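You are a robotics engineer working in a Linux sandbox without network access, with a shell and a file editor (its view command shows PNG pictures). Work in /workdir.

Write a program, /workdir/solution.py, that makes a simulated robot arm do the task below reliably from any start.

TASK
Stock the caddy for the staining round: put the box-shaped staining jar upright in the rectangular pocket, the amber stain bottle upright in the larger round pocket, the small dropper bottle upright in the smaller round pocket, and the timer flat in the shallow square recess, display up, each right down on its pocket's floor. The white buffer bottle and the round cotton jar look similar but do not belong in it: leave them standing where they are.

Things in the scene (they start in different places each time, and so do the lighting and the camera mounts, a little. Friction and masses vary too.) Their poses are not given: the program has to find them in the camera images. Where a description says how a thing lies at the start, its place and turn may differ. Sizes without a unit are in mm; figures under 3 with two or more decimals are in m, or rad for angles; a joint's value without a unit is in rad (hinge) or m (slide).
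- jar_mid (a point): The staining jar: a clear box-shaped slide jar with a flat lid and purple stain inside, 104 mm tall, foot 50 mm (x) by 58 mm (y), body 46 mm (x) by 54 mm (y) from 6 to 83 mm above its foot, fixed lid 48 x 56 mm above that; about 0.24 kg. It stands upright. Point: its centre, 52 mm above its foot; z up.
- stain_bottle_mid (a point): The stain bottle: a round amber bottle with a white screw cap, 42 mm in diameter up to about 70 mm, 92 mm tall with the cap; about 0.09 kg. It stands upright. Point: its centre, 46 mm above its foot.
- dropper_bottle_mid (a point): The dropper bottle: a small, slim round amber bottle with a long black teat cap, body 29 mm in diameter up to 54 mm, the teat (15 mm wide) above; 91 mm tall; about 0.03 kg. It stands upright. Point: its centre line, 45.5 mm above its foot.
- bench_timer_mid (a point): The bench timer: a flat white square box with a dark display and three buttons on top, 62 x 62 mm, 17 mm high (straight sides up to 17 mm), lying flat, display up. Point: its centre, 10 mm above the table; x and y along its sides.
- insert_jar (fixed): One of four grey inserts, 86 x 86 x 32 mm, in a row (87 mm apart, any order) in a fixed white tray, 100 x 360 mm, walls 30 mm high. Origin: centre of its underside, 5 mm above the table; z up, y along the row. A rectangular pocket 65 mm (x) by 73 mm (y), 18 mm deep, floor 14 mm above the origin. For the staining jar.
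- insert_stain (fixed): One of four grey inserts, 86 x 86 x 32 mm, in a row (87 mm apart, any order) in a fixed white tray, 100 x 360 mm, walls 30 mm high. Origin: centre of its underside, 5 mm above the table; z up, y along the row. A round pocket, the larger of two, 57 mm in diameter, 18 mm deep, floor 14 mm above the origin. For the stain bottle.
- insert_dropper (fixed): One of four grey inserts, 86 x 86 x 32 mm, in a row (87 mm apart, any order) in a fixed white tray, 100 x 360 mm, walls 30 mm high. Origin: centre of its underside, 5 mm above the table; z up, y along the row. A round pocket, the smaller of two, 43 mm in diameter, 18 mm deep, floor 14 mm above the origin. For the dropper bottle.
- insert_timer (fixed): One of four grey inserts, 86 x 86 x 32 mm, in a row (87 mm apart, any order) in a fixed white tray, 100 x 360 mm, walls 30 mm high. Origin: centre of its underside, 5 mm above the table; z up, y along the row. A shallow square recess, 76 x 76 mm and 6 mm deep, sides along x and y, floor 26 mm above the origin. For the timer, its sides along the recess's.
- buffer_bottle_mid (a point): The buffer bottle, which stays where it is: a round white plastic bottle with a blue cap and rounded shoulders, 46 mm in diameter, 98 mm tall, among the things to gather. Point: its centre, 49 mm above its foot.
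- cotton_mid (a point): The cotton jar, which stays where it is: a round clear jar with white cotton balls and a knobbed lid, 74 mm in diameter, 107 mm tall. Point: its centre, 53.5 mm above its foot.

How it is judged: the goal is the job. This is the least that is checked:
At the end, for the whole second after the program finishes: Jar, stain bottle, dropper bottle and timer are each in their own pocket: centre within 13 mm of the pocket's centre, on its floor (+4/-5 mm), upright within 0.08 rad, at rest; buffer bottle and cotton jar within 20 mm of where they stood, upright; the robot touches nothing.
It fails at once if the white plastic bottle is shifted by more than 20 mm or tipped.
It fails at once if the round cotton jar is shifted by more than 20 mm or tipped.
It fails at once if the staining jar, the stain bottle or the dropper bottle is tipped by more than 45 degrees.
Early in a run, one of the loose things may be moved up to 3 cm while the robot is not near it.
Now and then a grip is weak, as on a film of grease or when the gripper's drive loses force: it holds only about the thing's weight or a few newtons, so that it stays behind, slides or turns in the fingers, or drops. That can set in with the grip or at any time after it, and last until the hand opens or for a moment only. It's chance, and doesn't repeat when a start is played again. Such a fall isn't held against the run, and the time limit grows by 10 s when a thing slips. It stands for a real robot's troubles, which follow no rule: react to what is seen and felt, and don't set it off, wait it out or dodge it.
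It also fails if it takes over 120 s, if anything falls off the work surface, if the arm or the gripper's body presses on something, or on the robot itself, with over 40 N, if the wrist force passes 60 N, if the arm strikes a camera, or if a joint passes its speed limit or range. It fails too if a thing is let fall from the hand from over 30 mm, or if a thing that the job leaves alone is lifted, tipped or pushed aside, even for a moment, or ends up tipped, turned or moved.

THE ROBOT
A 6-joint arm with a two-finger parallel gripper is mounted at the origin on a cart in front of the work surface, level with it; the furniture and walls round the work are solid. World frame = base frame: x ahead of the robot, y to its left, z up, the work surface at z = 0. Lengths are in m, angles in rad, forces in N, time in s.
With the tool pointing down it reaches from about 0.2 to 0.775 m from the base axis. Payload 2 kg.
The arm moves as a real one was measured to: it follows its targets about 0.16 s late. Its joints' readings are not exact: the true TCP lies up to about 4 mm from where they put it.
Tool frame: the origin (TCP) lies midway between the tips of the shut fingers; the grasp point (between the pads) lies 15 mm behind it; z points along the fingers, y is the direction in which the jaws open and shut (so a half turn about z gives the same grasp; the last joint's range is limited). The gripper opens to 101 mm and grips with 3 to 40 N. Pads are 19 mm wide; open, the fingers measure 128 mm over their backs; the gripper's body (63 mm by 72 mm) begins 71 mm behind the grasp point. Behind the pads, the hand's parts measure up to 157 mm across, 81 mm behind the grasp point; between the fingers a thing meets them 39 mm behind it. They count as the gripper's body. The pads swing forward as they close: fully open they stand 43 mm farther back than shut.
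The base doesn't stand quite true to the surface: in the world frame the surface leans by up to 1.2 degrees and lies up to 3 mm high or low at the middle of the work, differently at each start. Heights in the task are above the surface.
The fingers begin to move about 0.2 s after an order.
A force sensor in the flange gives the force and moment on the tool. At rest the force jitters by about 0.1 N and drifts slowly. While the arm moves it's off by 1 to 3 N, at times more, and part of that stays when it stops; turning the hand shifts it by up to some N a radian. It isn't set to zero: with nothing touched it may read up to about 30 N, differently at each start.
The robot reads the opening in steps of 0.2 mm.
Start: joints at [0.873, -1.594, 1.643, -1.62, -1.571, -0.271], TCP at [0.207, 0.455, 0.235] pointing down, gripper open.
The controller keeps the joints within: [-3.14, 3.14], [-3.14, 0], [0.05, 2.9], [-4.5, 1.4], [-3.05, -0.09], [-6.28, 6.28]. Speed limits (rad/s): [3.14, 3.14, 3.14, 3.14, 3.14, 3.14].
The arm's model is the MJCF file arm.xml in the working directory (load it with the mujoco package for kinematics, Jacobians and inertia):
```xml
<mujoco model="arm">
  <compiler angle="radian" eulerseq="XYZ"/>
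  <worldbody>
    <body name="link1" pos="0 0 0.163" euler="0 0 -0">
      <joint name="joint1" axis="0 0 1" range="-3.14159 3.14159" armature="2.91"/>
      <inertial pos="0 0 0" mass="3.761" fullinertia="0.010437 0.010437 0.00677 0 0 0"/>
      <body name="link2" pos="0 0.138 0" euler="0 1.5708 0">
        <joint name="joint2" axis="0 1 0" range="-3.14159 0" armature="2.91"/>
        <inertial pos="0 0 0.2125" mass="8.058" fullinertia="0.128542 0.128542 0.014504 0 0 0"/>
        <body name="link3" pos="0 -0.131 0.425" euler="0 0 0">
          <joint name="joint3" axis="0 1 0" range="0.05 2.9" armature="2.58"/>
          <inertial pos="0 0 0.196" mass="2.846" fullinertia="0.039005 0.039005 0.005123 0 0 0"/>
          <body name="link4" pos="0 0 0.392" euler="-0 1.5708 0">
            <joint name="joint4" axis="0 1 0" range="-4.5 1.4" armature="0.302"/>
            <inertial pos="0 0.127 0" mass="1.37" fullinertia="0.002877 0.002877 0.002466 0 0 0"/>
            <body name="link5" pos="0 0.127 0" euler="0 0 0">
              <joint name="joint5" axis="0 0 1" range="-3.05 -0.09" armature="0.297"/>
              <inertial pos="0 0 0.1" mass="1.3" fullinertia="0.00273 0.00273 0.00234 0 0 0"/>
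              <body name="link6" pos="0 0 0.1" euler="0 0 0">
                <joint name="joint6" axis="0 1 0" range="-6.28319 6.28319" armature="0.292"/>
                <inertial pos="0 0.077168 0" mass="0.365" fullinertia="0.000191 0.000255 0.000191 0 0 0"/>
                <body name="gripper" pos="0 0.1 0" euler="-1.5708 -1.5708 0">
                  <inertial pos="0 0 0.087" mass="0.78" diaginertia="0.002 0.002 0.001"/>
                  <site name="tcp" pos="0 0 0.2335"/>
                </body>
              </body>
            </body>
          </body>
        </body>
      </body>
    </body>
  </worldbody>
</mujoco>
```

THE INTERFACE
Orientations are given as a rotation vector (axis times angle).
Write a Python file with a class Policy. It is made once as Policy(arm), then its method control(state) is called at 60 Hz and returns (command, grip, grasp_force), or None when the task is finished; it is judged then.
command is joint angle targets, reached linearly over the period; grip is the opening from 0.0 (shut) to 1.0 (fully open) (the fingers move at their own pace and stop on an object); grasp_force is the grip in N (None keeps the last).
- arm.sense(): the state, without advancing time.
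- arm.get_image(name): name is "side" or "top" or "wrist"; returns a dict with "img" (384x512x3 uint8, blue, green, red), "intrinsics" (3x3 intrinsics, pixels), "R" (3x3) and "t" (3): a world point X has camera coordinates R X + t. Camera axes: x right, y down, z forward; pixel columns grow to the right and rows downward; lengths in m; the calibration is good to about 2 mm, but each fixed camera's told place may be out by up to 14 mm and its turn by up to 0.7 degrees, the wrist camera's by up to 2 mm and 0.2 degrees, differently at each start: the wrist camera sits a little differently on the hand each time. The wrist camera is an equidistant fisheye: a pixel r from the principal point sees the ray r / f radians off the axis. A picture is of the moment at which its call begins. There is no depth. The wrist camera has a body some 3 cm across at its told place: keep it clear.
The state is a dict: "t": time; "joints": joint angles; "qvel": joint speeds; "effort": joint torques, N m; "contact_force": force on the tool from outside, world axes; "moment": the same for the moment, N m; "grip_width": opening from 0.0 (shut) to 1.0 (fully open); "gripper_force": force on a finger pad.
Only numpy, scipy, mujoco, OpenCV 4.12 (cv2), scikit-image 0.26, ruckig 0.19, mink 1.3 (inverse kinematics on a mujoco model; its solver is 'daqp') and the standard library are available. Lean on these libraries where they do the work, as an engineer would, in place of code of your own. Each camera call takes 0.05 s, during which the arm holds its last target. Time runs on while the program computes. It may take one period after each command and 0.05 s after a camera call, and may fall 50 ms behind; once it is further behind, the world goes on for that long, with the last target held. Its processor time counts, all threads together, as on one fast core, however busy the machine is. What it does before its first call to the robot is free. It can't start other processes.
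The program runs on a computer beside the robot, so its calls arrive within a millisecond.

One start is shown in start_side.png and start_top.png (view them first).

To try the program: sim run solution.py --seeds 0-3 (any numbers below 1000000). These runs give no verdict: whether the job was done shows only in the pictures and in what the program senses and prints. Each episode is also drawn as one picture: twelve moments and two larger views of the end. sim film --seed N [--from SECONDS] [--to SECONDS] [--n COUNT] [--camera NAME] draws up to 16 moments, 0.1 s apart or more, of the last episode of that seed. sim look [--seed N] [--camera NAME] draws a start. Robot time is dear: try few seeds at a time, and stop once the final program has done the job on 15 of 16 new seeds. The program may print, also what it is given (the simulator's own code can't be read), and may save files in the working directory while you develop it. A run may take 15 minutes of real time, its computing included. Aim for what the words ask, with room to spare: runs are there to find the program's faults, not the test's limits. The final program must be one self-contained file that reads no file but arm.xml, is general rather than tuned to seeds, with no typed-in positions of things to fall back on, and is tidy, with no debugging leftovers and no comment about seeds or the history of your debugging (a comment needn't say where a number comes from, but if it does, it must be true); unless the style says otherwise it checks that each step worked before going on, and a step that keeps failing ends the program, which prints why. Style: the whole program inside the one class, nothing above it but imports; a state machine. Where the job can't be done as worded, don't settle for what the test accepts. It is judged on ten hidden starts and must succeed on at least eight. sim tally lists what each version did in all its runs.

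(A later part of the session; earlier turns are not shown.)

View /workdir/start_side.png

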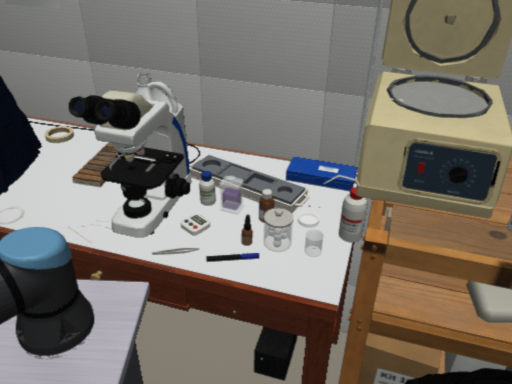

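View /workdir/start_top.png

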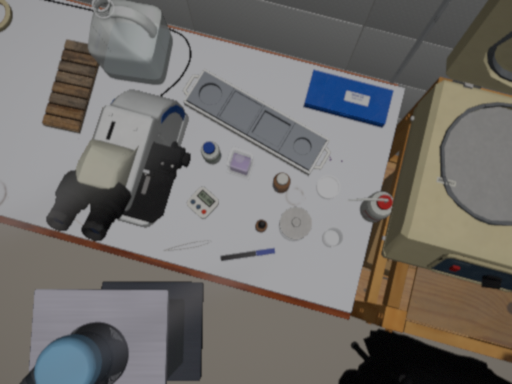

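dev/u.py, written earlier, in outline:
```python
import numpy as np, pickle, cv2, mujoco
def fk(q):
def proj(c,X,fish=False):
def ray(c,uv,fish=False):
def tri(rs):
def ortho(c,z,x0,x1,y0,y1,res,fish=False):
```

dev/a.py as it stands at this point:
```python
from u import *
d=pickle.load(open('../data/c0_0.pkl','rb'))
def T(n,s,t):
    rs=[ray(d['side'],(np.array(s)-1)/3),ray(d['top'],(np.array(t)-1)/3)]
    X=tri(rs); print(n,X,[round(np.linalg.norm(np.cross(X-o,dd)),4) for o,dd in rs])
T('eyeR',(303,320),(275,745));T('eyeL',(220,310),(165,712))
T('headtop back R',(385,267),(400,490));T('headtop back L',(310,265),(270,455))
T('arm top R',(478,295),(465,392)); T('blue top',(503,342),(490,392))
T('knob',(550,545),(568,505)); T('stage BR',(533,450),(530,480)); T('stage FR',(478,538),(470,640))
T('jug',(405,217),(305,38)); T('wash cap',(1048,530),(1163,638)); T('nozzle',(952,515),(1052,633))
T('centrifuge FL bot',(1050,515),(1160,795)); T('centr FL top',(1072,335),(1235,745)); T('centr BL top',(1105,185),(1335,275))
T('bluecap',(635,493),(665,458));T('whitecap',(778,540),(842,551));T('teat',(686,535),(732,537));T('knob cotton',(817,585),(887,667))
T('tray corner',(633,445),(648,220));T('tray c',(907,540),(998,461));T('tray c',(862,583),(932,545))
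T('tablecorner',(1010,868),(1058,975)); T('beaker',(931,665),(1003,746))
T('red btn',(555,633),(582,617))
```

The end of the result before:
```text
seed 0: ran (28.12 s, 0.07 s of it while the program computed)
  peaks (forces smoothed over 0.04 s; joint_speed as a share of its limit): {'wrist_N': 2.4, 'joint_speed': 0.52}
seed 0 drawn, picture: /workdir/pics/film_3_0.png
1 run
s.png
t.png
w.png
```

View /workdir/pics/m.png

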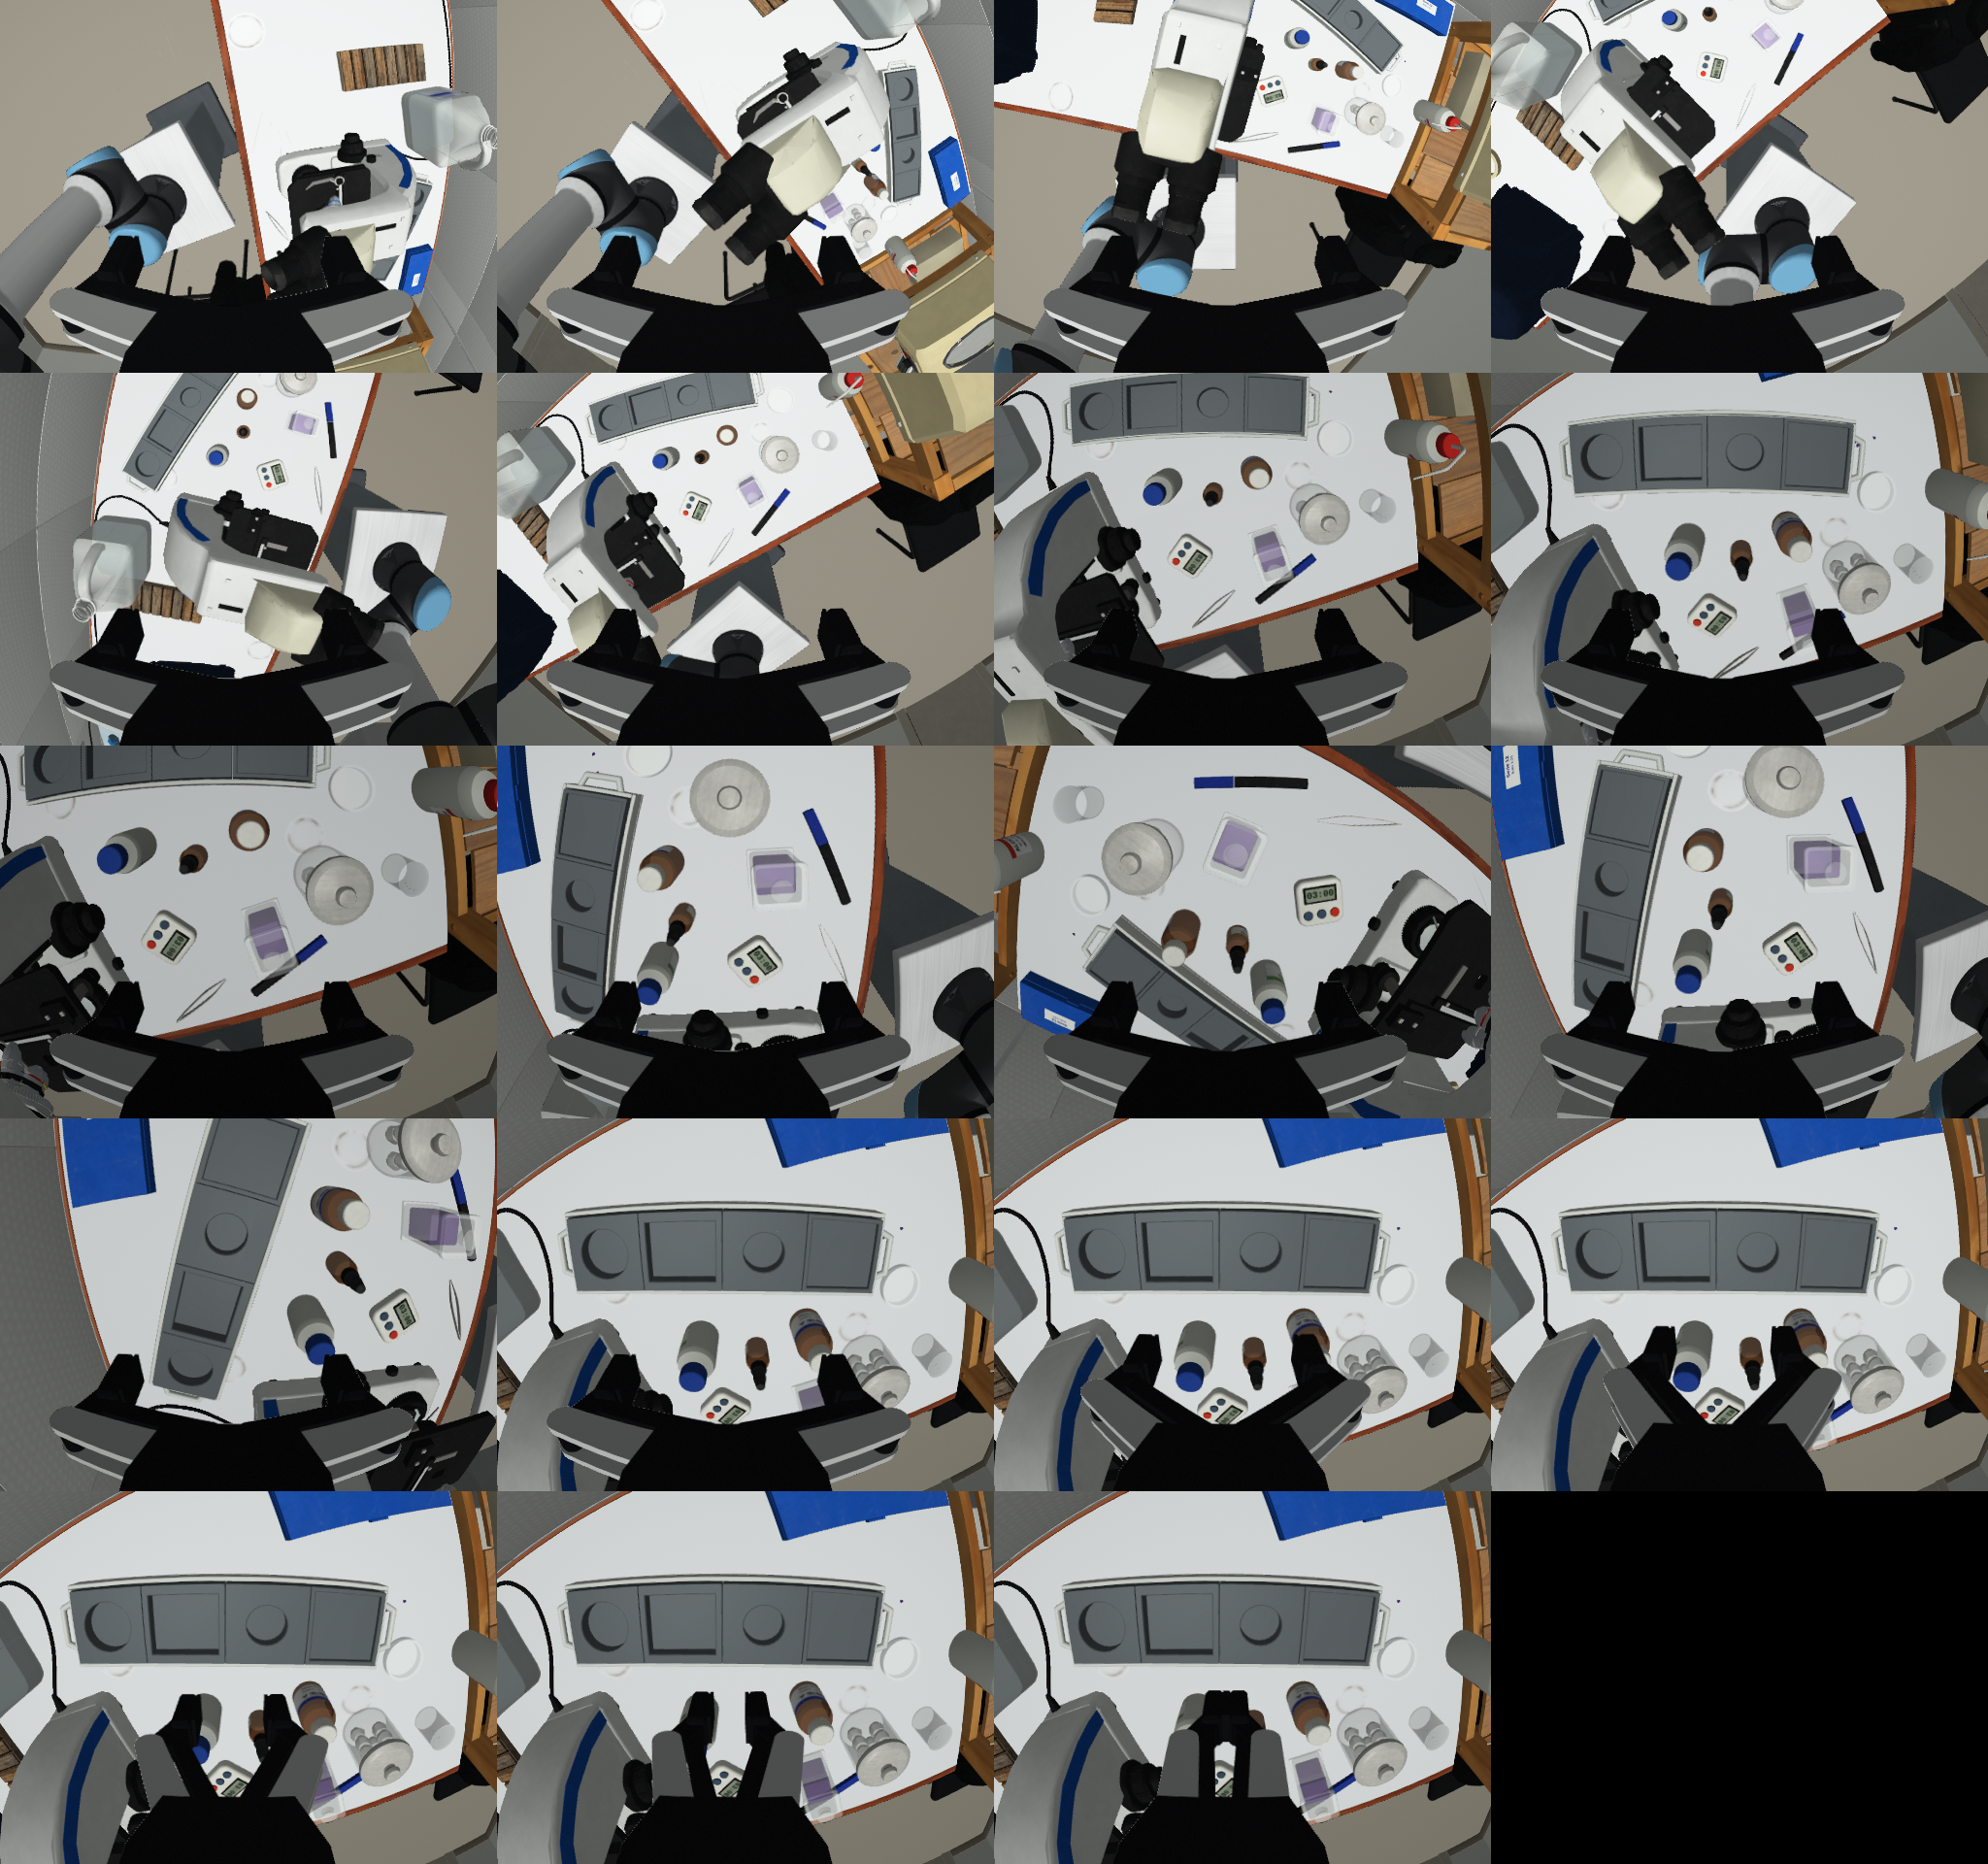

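```bash
cd /workdir/dev; cat > a.py <<'E'
from u import *
o,l=pickle.load(open('../data/c1_0.pkl','rb'))
def up(i,k=2): return cv2.resize(o[i]['wrist']['img'],None,fx=k,fy=k,interpolation=cv2.INTER_CUBIC)
cv2.imwrite('../pics/a.png',np.vstack([np.hstack([up(2),up(3)]),np.hstack([up(4),up(5)])])[:,:2000])
cv2.imwrite('../pics/b.png',up(8,3.5))
cv2.imwrite('../pics/c.png',up(12,3.5))
for d in o: print(d['st']['joints']-d['q'],d['st']['grip_width'],d['st']['contact_force'],-d['wrist']['R'].T@d['wrist']['t'])
for st,q,g in l[-250:-190:3]: print(round(st['t'],3),g,st['grip_width'],st['gripper_force'])
print(l[-1])
E
python a.py
```

View /workdir/pics/a.png

View /workdir/pics/b.png

View /workdir/pics/c.png

View /workdir/pics/film_3_0.png

```text
[ 0.  0. -0.  0.  0.  0.] 0.9997619047619049 [ 2.6611  5.1059 -8.4142] [0.2521 0.5434 0.4086]
[ 0.0002  0.0001 -0.0001  0.     -0.      0.0003] 0.9997619047619049 [ 2.9413  5.2404 -8.3572] [0.3455 0.2382 0.6936]
[ 0.0001 -0.      0.      0.     -0.     -0.    ] 0.9997619047619049 [ 5.7417  3.7651 -8.4221] [0.4287 0.0604 0.6936]
[ 0.0001 -0.      0.      0.     -0.     -0.0001] 0.9997619047619049 [ 9.1349 -1.2804 -8.0699] [ 0.4491 -0.1544  0.6936]
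[ 0.      0.     -0.      0.     -0.     -0.0002] 0.9997619047619049 [ 7.3573 -9.0552 -8.4243] [ 0.3498 -0.2857  0.6936]
[-0.     -0.0001  0.0001 -0.      0.     -0.0002] 0.9997619047619049 [  3.0104 -11.3283  -8.5657] [ 0.4455 -0.349   0.6936]
[ 0.      0.     -0.      0.      0.      0.0002] 0.9997619047619049 [ 8.4726 -7.6749 -8.3206] [ 0.4257 -0.4342  0.6736]
[ 0.      0.     -0.0001  0.0001 -0.      0.    ] 0.9997619047619049 [ 9.1571 -6.4048 -8.0913] [ 0.4992 -0.4197  0.4737]
[-0. -0.  0.  0.  0. -0.] 0.9997619047619049 [ 9.1698 -6.363  -8.4849] [ 0.5791 -0.4197  0.3936]
[ 0.  0. -0.  0.  0.  0.] 0.9997619047619049 [ 8.8713 -6.2712 -8.1284] [ 0.4592 -0.4197  0.3736]
[-0.  0. -0. -0. -0. -0.] 0.9997619047619049 [  0.4248 -11.791   -8.263 ] [ 0.3237 -0.4523  0.3736]
[ 0.  0. -0. -0. -0. -0.] 0.9997619047619049 [-6.3037 -6.6168 -8.4354] [ 0.2613 -0.3695  0.3736]
[-0. -0. -0.  0.  0.  0.] 0.9997619047619049 [ -0.1687 -11.9937  -8.287 ] [ 0.3836 -0.4522  0.3736]
[-0. -0.  0.  0. -0. -0.] 0.9997619047619049 [  0.2042 -11.3273  -8.1798] [ 0.5136 -0.4722  0.3436]
[-0.  0.  0.  0. -0.  0.] 0.9997619047619049 [ 8.7612 -5.8681 -8.0576] [ 0.6292 -0.4397  0.3436]
[ 0.  0.  0. -0. -0.  0.] 0.7994047619047618 [ 8.7658 -5.7716 -8.2775] [ 0.6292 -0.4397  0.3436]
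[ 0.  0. -0.  0.  0.  0.] 0.599047619047619 [ 8.7253 -6.1833 -8.1312] [ 0.6292 -0.4397  0.3436]
[ 0.  0.  0. -0. -0. -0.] 0.4007142857142857 [ 8.8449 -5.9849 -7.91  ] [ 0.6292 -0.4397  0.3436]
[ 0.  0. -0. -0.  0. -0.] 0.20035714285714284 [ 8.5782 -6.0464 -7.9937] [ 0.6292 -0.4397  0.3436]
[ 0.  0. -0.  0. -0. -0.] -0.0 [ 8.8167 -6.0034 -8.0835] [ 0.6292 -0.4397  0.3436]
22.35 0.8 0.9997619047619049 0.0
22.4 0.8 0.9997619047619049 0.0
22.45 0.8 0.9997619047619049 0.0
22.5 0.8 0.9997619047619049 0.0
22.55 0.8 0.9916666666666666 0.0
22.6 0.8 0.9633333333333333 0.0
22.65 0.8 0.9248809523809525 0.0
22.7 0.8 0.8763095238095238 0.0
22.75 0.8 0.8216666666666667 0.0
22.8 0.8 0.8014285714285714 0.0
22.85 0.8 0.7994047619047618 0.0
22.9 0.8 0.7994047619047618 0.0
22.95 0.8 0.7994047619047618 0.0
23.0 0.8 0.7994047619047618 0.0
23.05 0.8 0.7994047619047618 0.0
23.1 0.8 0.7994047619047618 0.0
23.15 0.8 0.7994047619047618 0.0
23.25 0.6 0.7994047619047618 0.0
23.3 0.6 0.7994047619047618 0.0
23.35 0.6 0.7994047619047618 0.0
({'t': 26.7, 'joints': array([-0.8064, -1.169 ,  1.2985, -1.7004, -1.5708, -0.2064]), 'qvel': array([ 0.0004, -0.0017,  0.0001, -0.0001, -0.0003,  0.0017]), 'effort': array([ -0.4129, -39.7119, -22.3843,  -2.4092,  -0.0092,  -0.0047]), 'contact_force': array([ 8.9065, -5.9328, -8.1027]), 'moment': array([-0.2751, -0.2346, -0.1027]), 'gripper_force': 0.0, 'grip_width': -0.0}, array([-0.8064, -1.169 ,  1.2985, -1.7004, -1.5708, -0.2064]), 0)
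```

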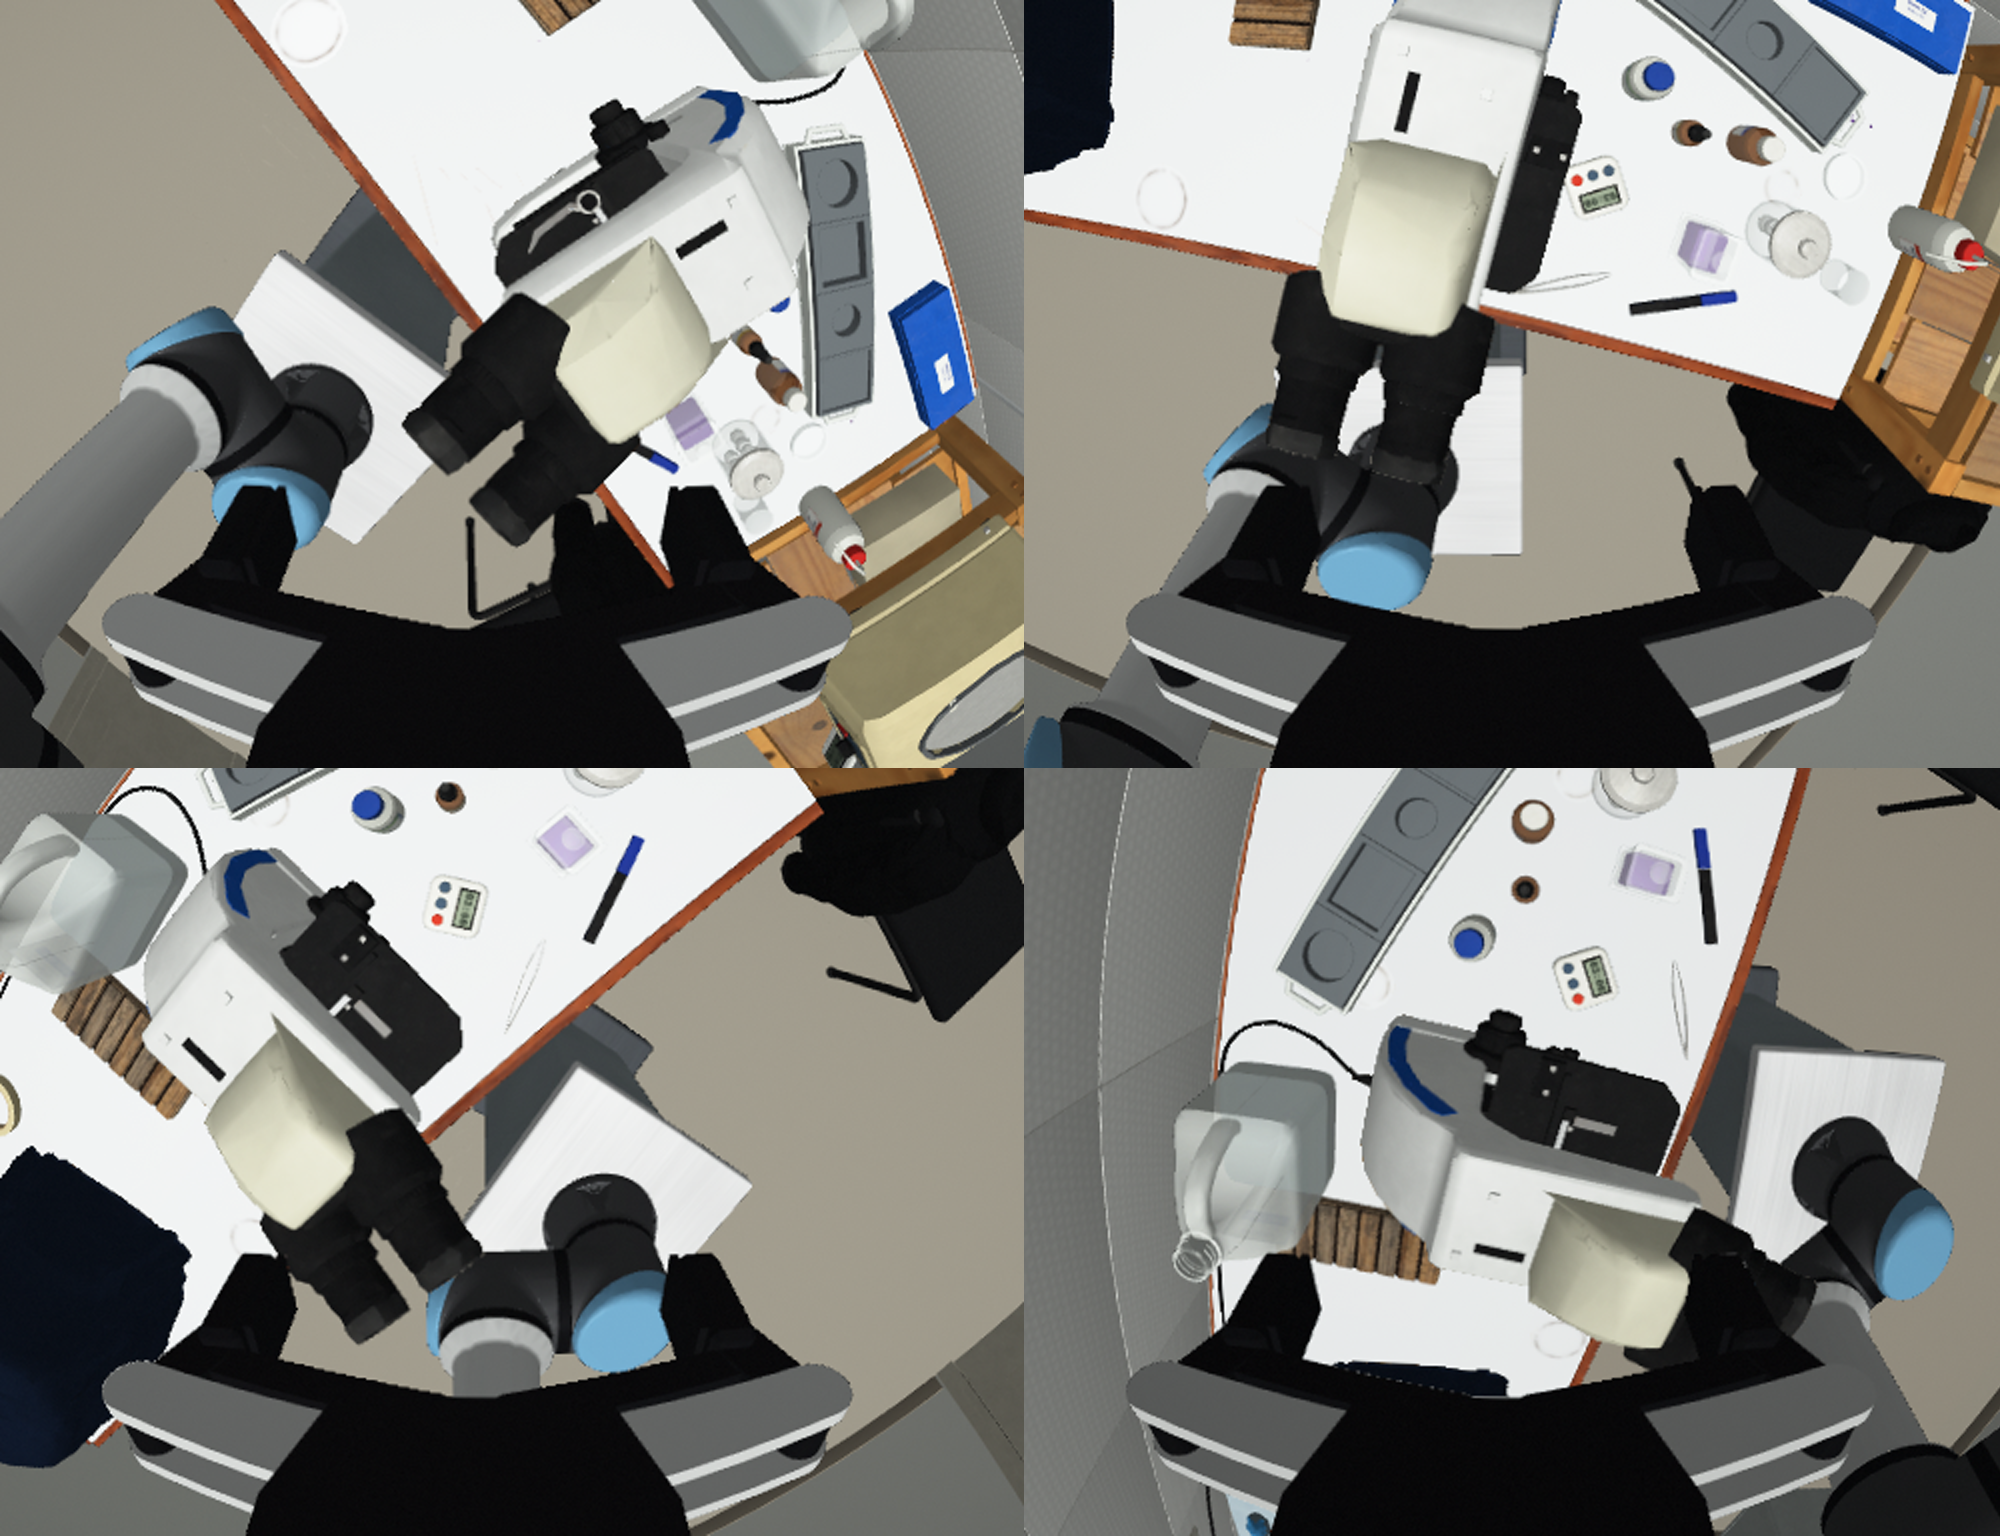

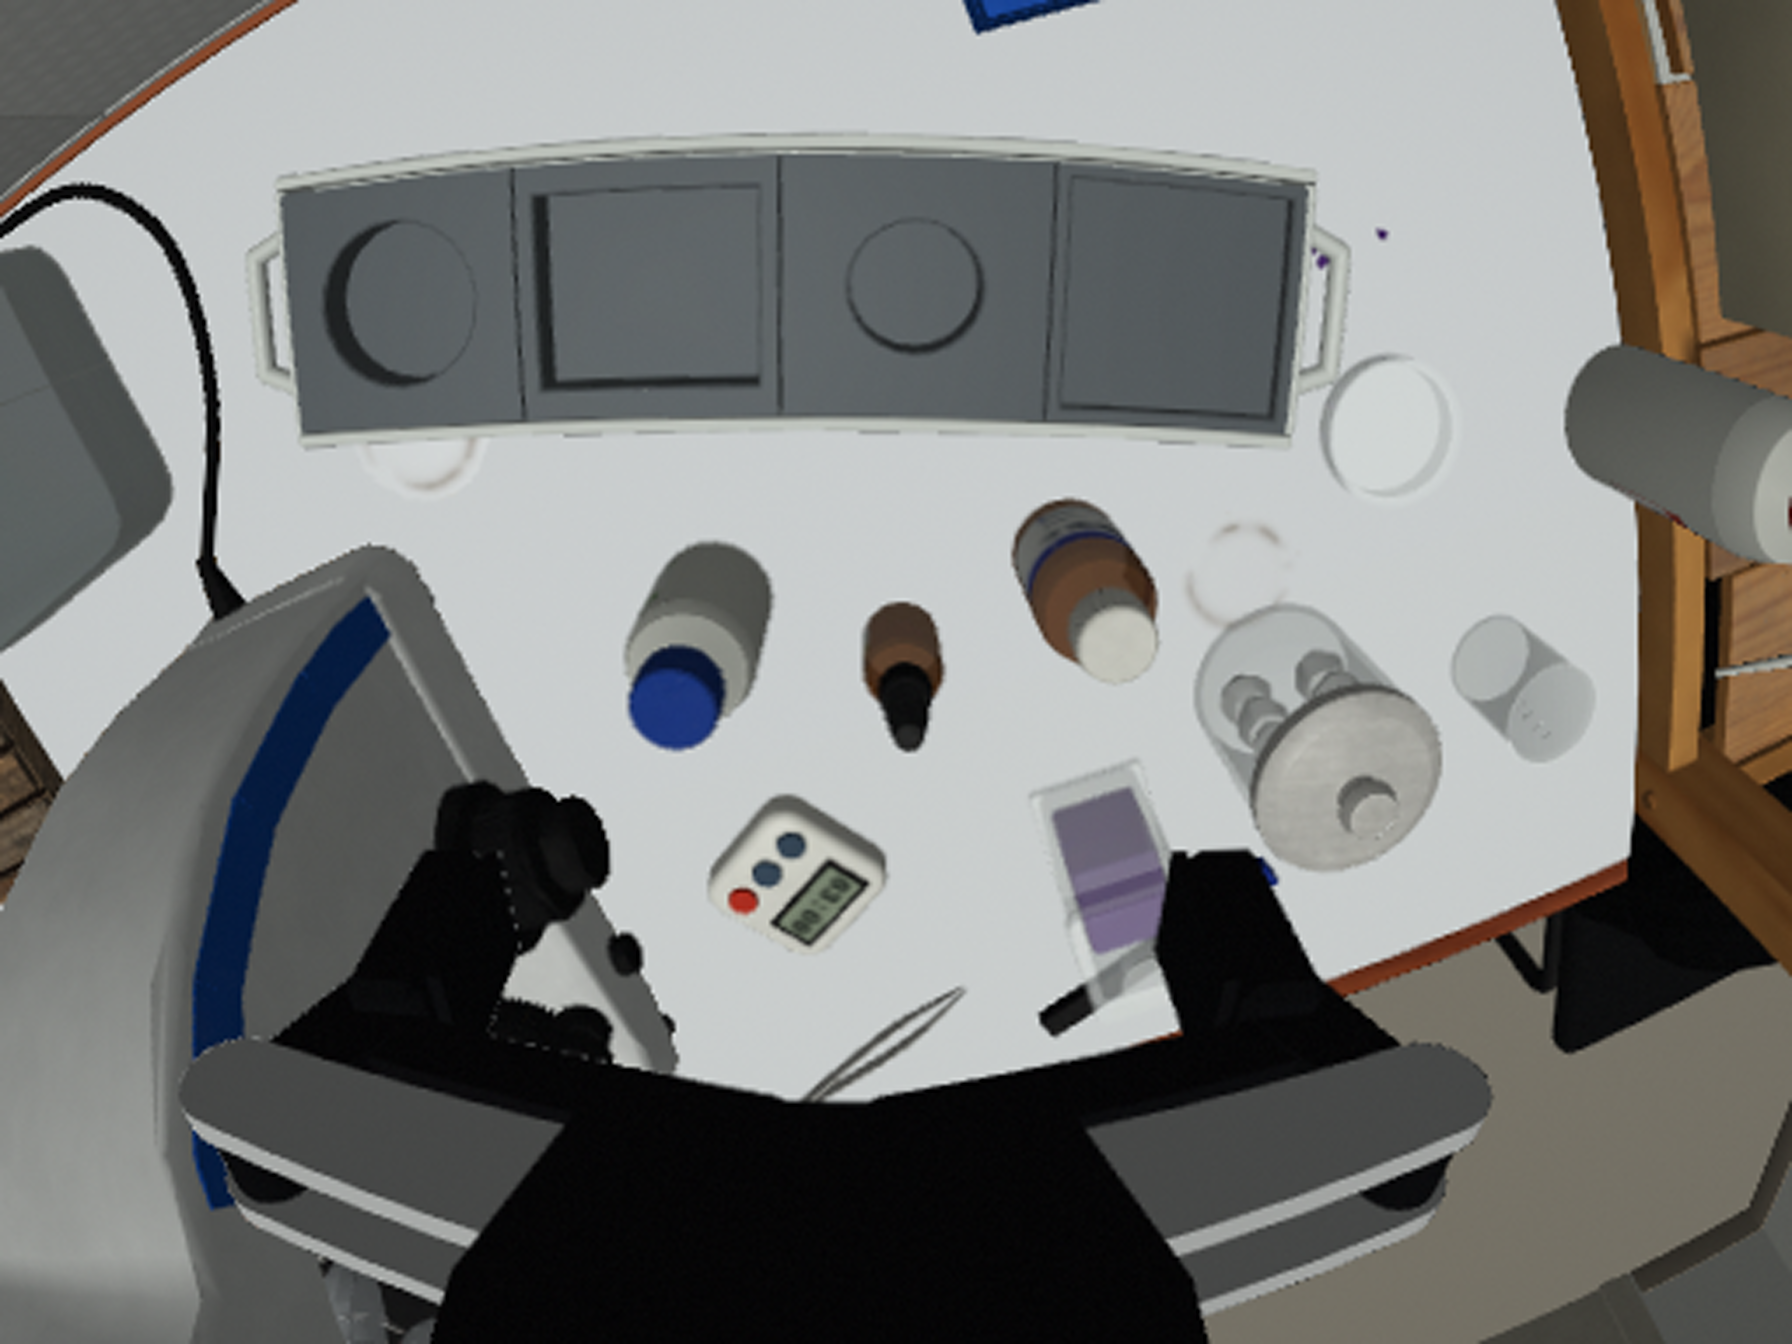

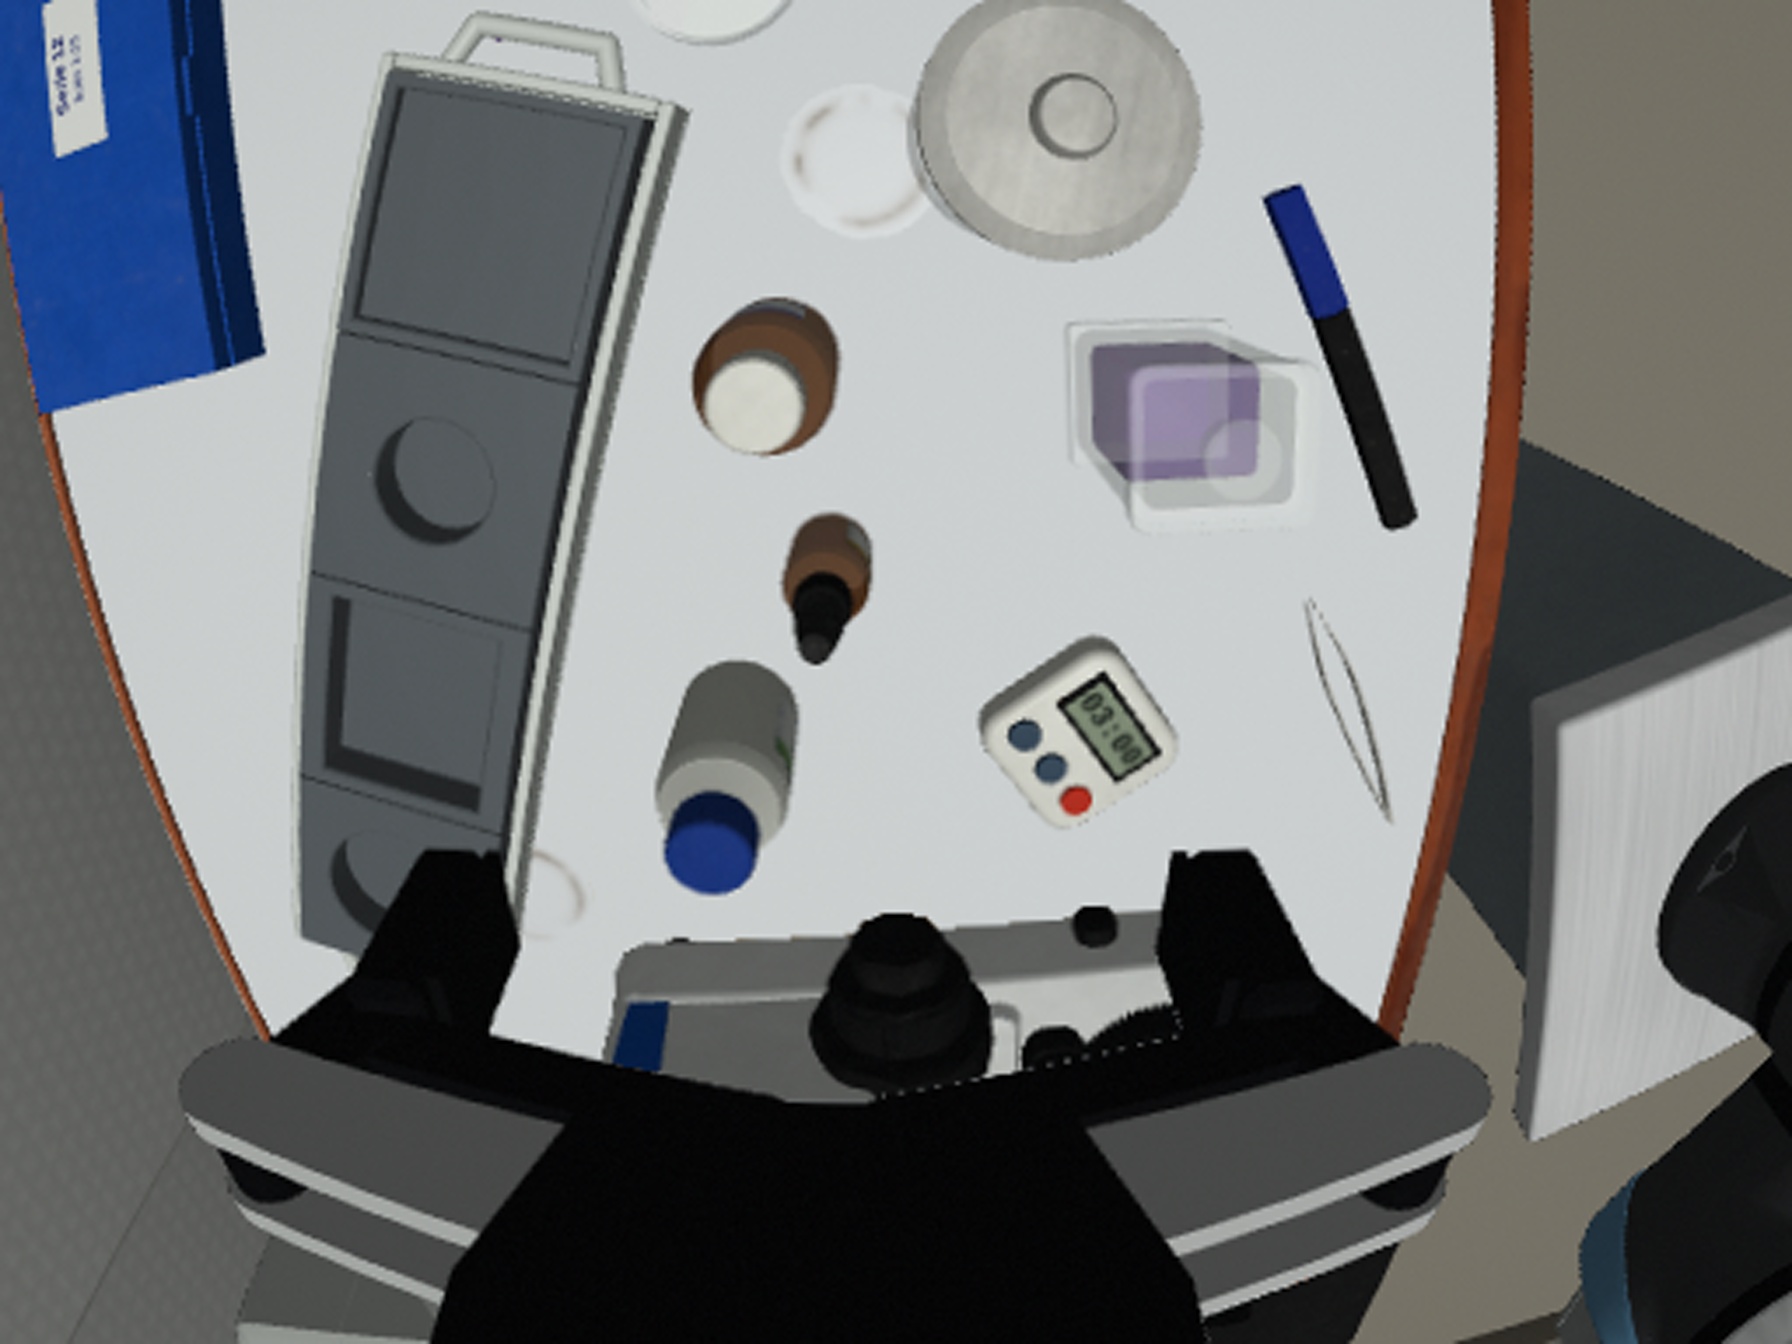

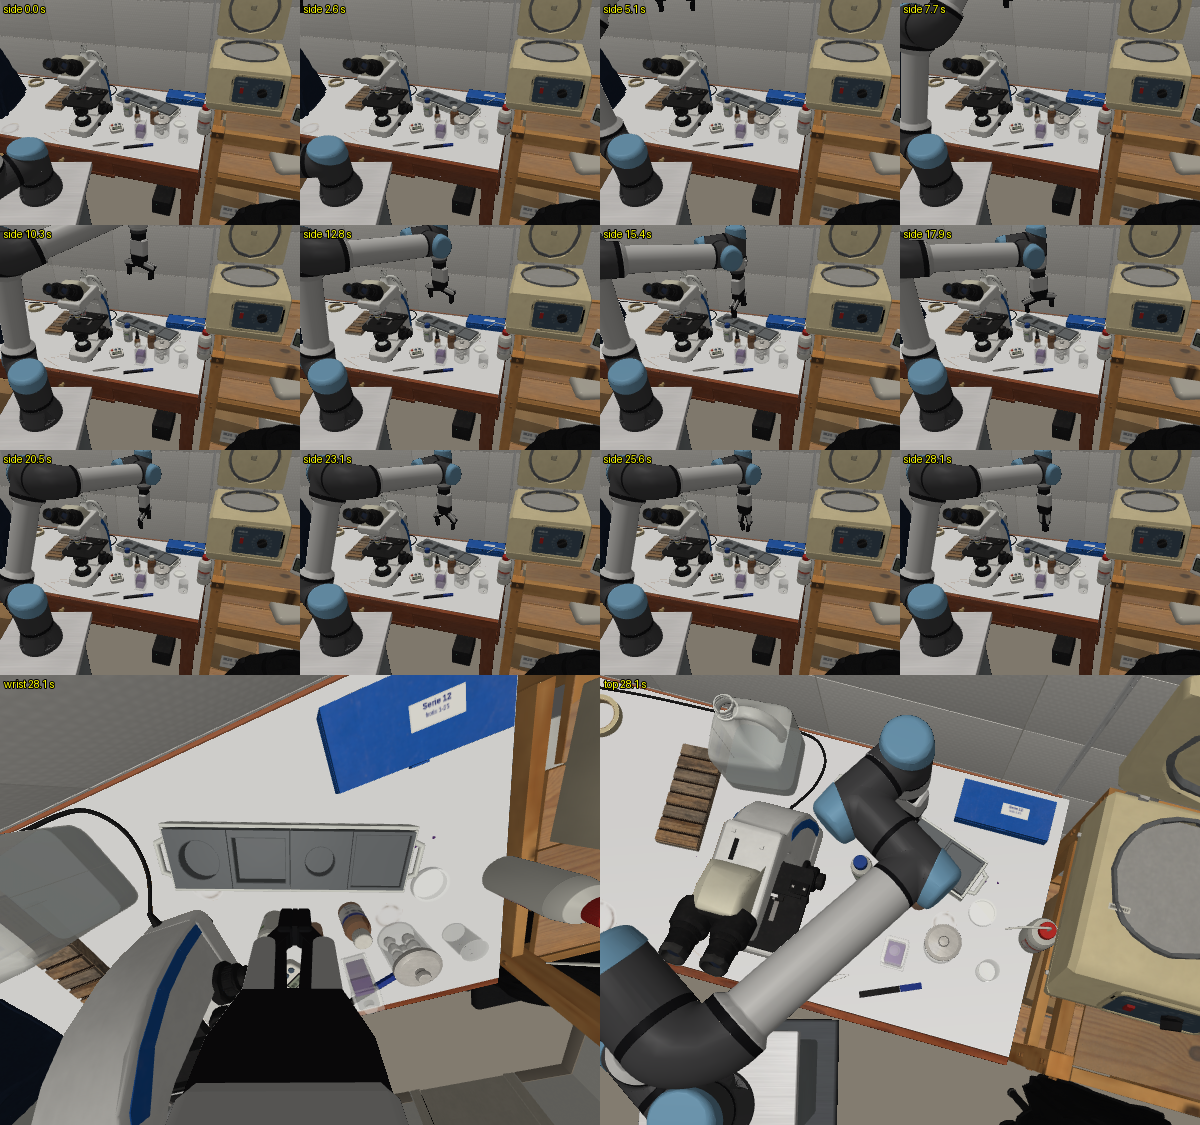

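```bash
cd /workdir/dev; cat > a.py <<'E'
from u import *
o,l=pickle.load(open('../data/c1_0.pkl','rb'))
off={2:(0,0),3:(1024,0),4:(0,768),5:(1024,768)}
a=-0.26; Rm=np.array([[np.cos(a),-np.sin(a),0],[np.sin(a),np.cos(a),0],[0,0,1]])
def T(n,**k):
    rs=[]
    for v,p in k.items():
        v=int(v[1:]); uv=(np.array(p)-off[v]+.5)/2-.5 if v in off else (np.array(p)+.5)/3.5-.5
        rs.append(ray(o[v]['wrist'],uv,True))
    X=tri(rs); print(n,X,Rm.T@X,np.array([np.linalg.norm(np.cross(X-o,dd)) for o,dd in rs]))
T('slitb',v2=(725,226),v3=(1414,73),v4=(186,1043),v5=(1474,1248))
T('slitf',v2=(680,254),v3=(1402,131),v4=(221,1077),v5=(1524,1256))
T('mark',v3=(1487,95),v4=(229,997),v5=(1494,1196),v2=(748,285))
T('eyeR',v2=(492,528),v3=(1400,478),v4=(458,1275))
T('eyeL',v2=(422,450),v3=(1302,452),v4=(385,1328))
T('headFR',v2=(618,442),v3=(1437,335),v4=(352,1168),v5=(1687,1280))
T('dot',v3=(1562,156),v4=(362,939),v5=(1553,1069))
T('knob',v4=(357,888),v5=(1505,1015),v8=(590,835),v12=(895,935))
T('red',v3=(1577,181),v4=(437,919),v5=(1578,999),v8=(743,901),v12=(1076,801))
T('blue',v8=(675,703),v12=(710,850),v3=(1658,77),v4=(367,804),v5=(1469,943))
T('white',v8=(1118,645),v12=(753,408),v5=(1532,820))
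T('teat',v8=(909,738),v12=(816,650))
T('cotton',v8=(1373,814),v12=(1078,117))
T('trayc',v8=(1290,436),v12=(655,120))
T('trayc',v8=(1309,185),v12=(391,69))
T('trayc',v8=(281,193),v12=(301,936))
T('bluestripe top',v4=(240,915),v5=(1447,1112),v8=(220,1205))
T('tablecorner',v3=(1836,396),v4=(815,803))
E
python a.py
```

```text
slitb [ 0.4743 -0.0948  0.3191] [0.4827 0.0303 0.3191] [0.0008 0.0001 0.0019 0.0013]
slitf [ 0.4395 -0.0864  0.3183] [0.447  0.0295 0.3183] [0.0014 0.0006 0.0012 0.0011]
mark [ 0.4592 -0.1376  0.3165] [ 0.4792 -0.015   0.3165] [0.0002 0.0014 0.0011 0.0004]
eyeR [ 0.2492 -0.0897  0.3994] [ 0.2639 -0.0226  0.3994] [0.0012 0.0023 0.0016]
eyeL [ 0.2642 -0.0271  0.3959] [0.2623 0.0418 0.3959] [0.0006 0.0015 0.0012]
headFR [ 0.3346 -0.1132  0.3862] [ 0.3524 -0.0234  0.3862] [0.0023 0.0015 0.0021 0.0013]
dot [ 0.4134 -0.1911  0.1935] [ 0.4487 -0.0784  0.1935] [0.0003 0.0004 0.0001]
knob [ 0.4557 -0.2108  0.067 ] [ 0.4946 -0.0865  0.067 ] [0.0047 0.0011 0.0025 0.0031]
red [ 0.376  -0.2198  0.0271] [ 0.4199 -0.1157  0.0271] [0.0012 0.0004 0.0012 0.0004 0.0002]
blue [ 0.4887 -0.2884  0.1002] [ 0.5464 -0.153   0.1002] [0.0003 0.0002 0.0011 0.0003 0.0008]
white [ 0.4285 -0.4092  0.0976] [ 0.5193 -0.2852  0.0976] [0.002  0.001  0.0028]
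teat [ 0.4357 -0.3396  0.0958] [ 0.5083 -0.2161  0.0958] [0.0005 0.0005]
cotton [ 0.3287 -0.4564  0.112 ] [ 0.435  -0.3565  0.112 ] [0.0009 0.0009]
trayc [ 0.4335 -0.498   0.0435] [ 0.5469 -0.3699  0.0435] [0.0023 0.0023]
trayc [ 0.5057 -0.549   0.0412] [ 0.6298 -0.4005  0.0412] [0.0009 0.0009]
trayc [ 0.7052 -0.2649  0.0442] [ 0.7496 -0.0747  0.0442] [0.0005 0.0005]
bluestripe top [ 0.4964 -0.1757  0.2592] [ 0.5249 -0.0422  0.2592] [0.0021 0.0022 0.0014]
tablecorner [ 0.0983 -0.6001 -0.0076] [ 0.2493 -0.5546 -0.0076] [0.0025 0.0025]
```

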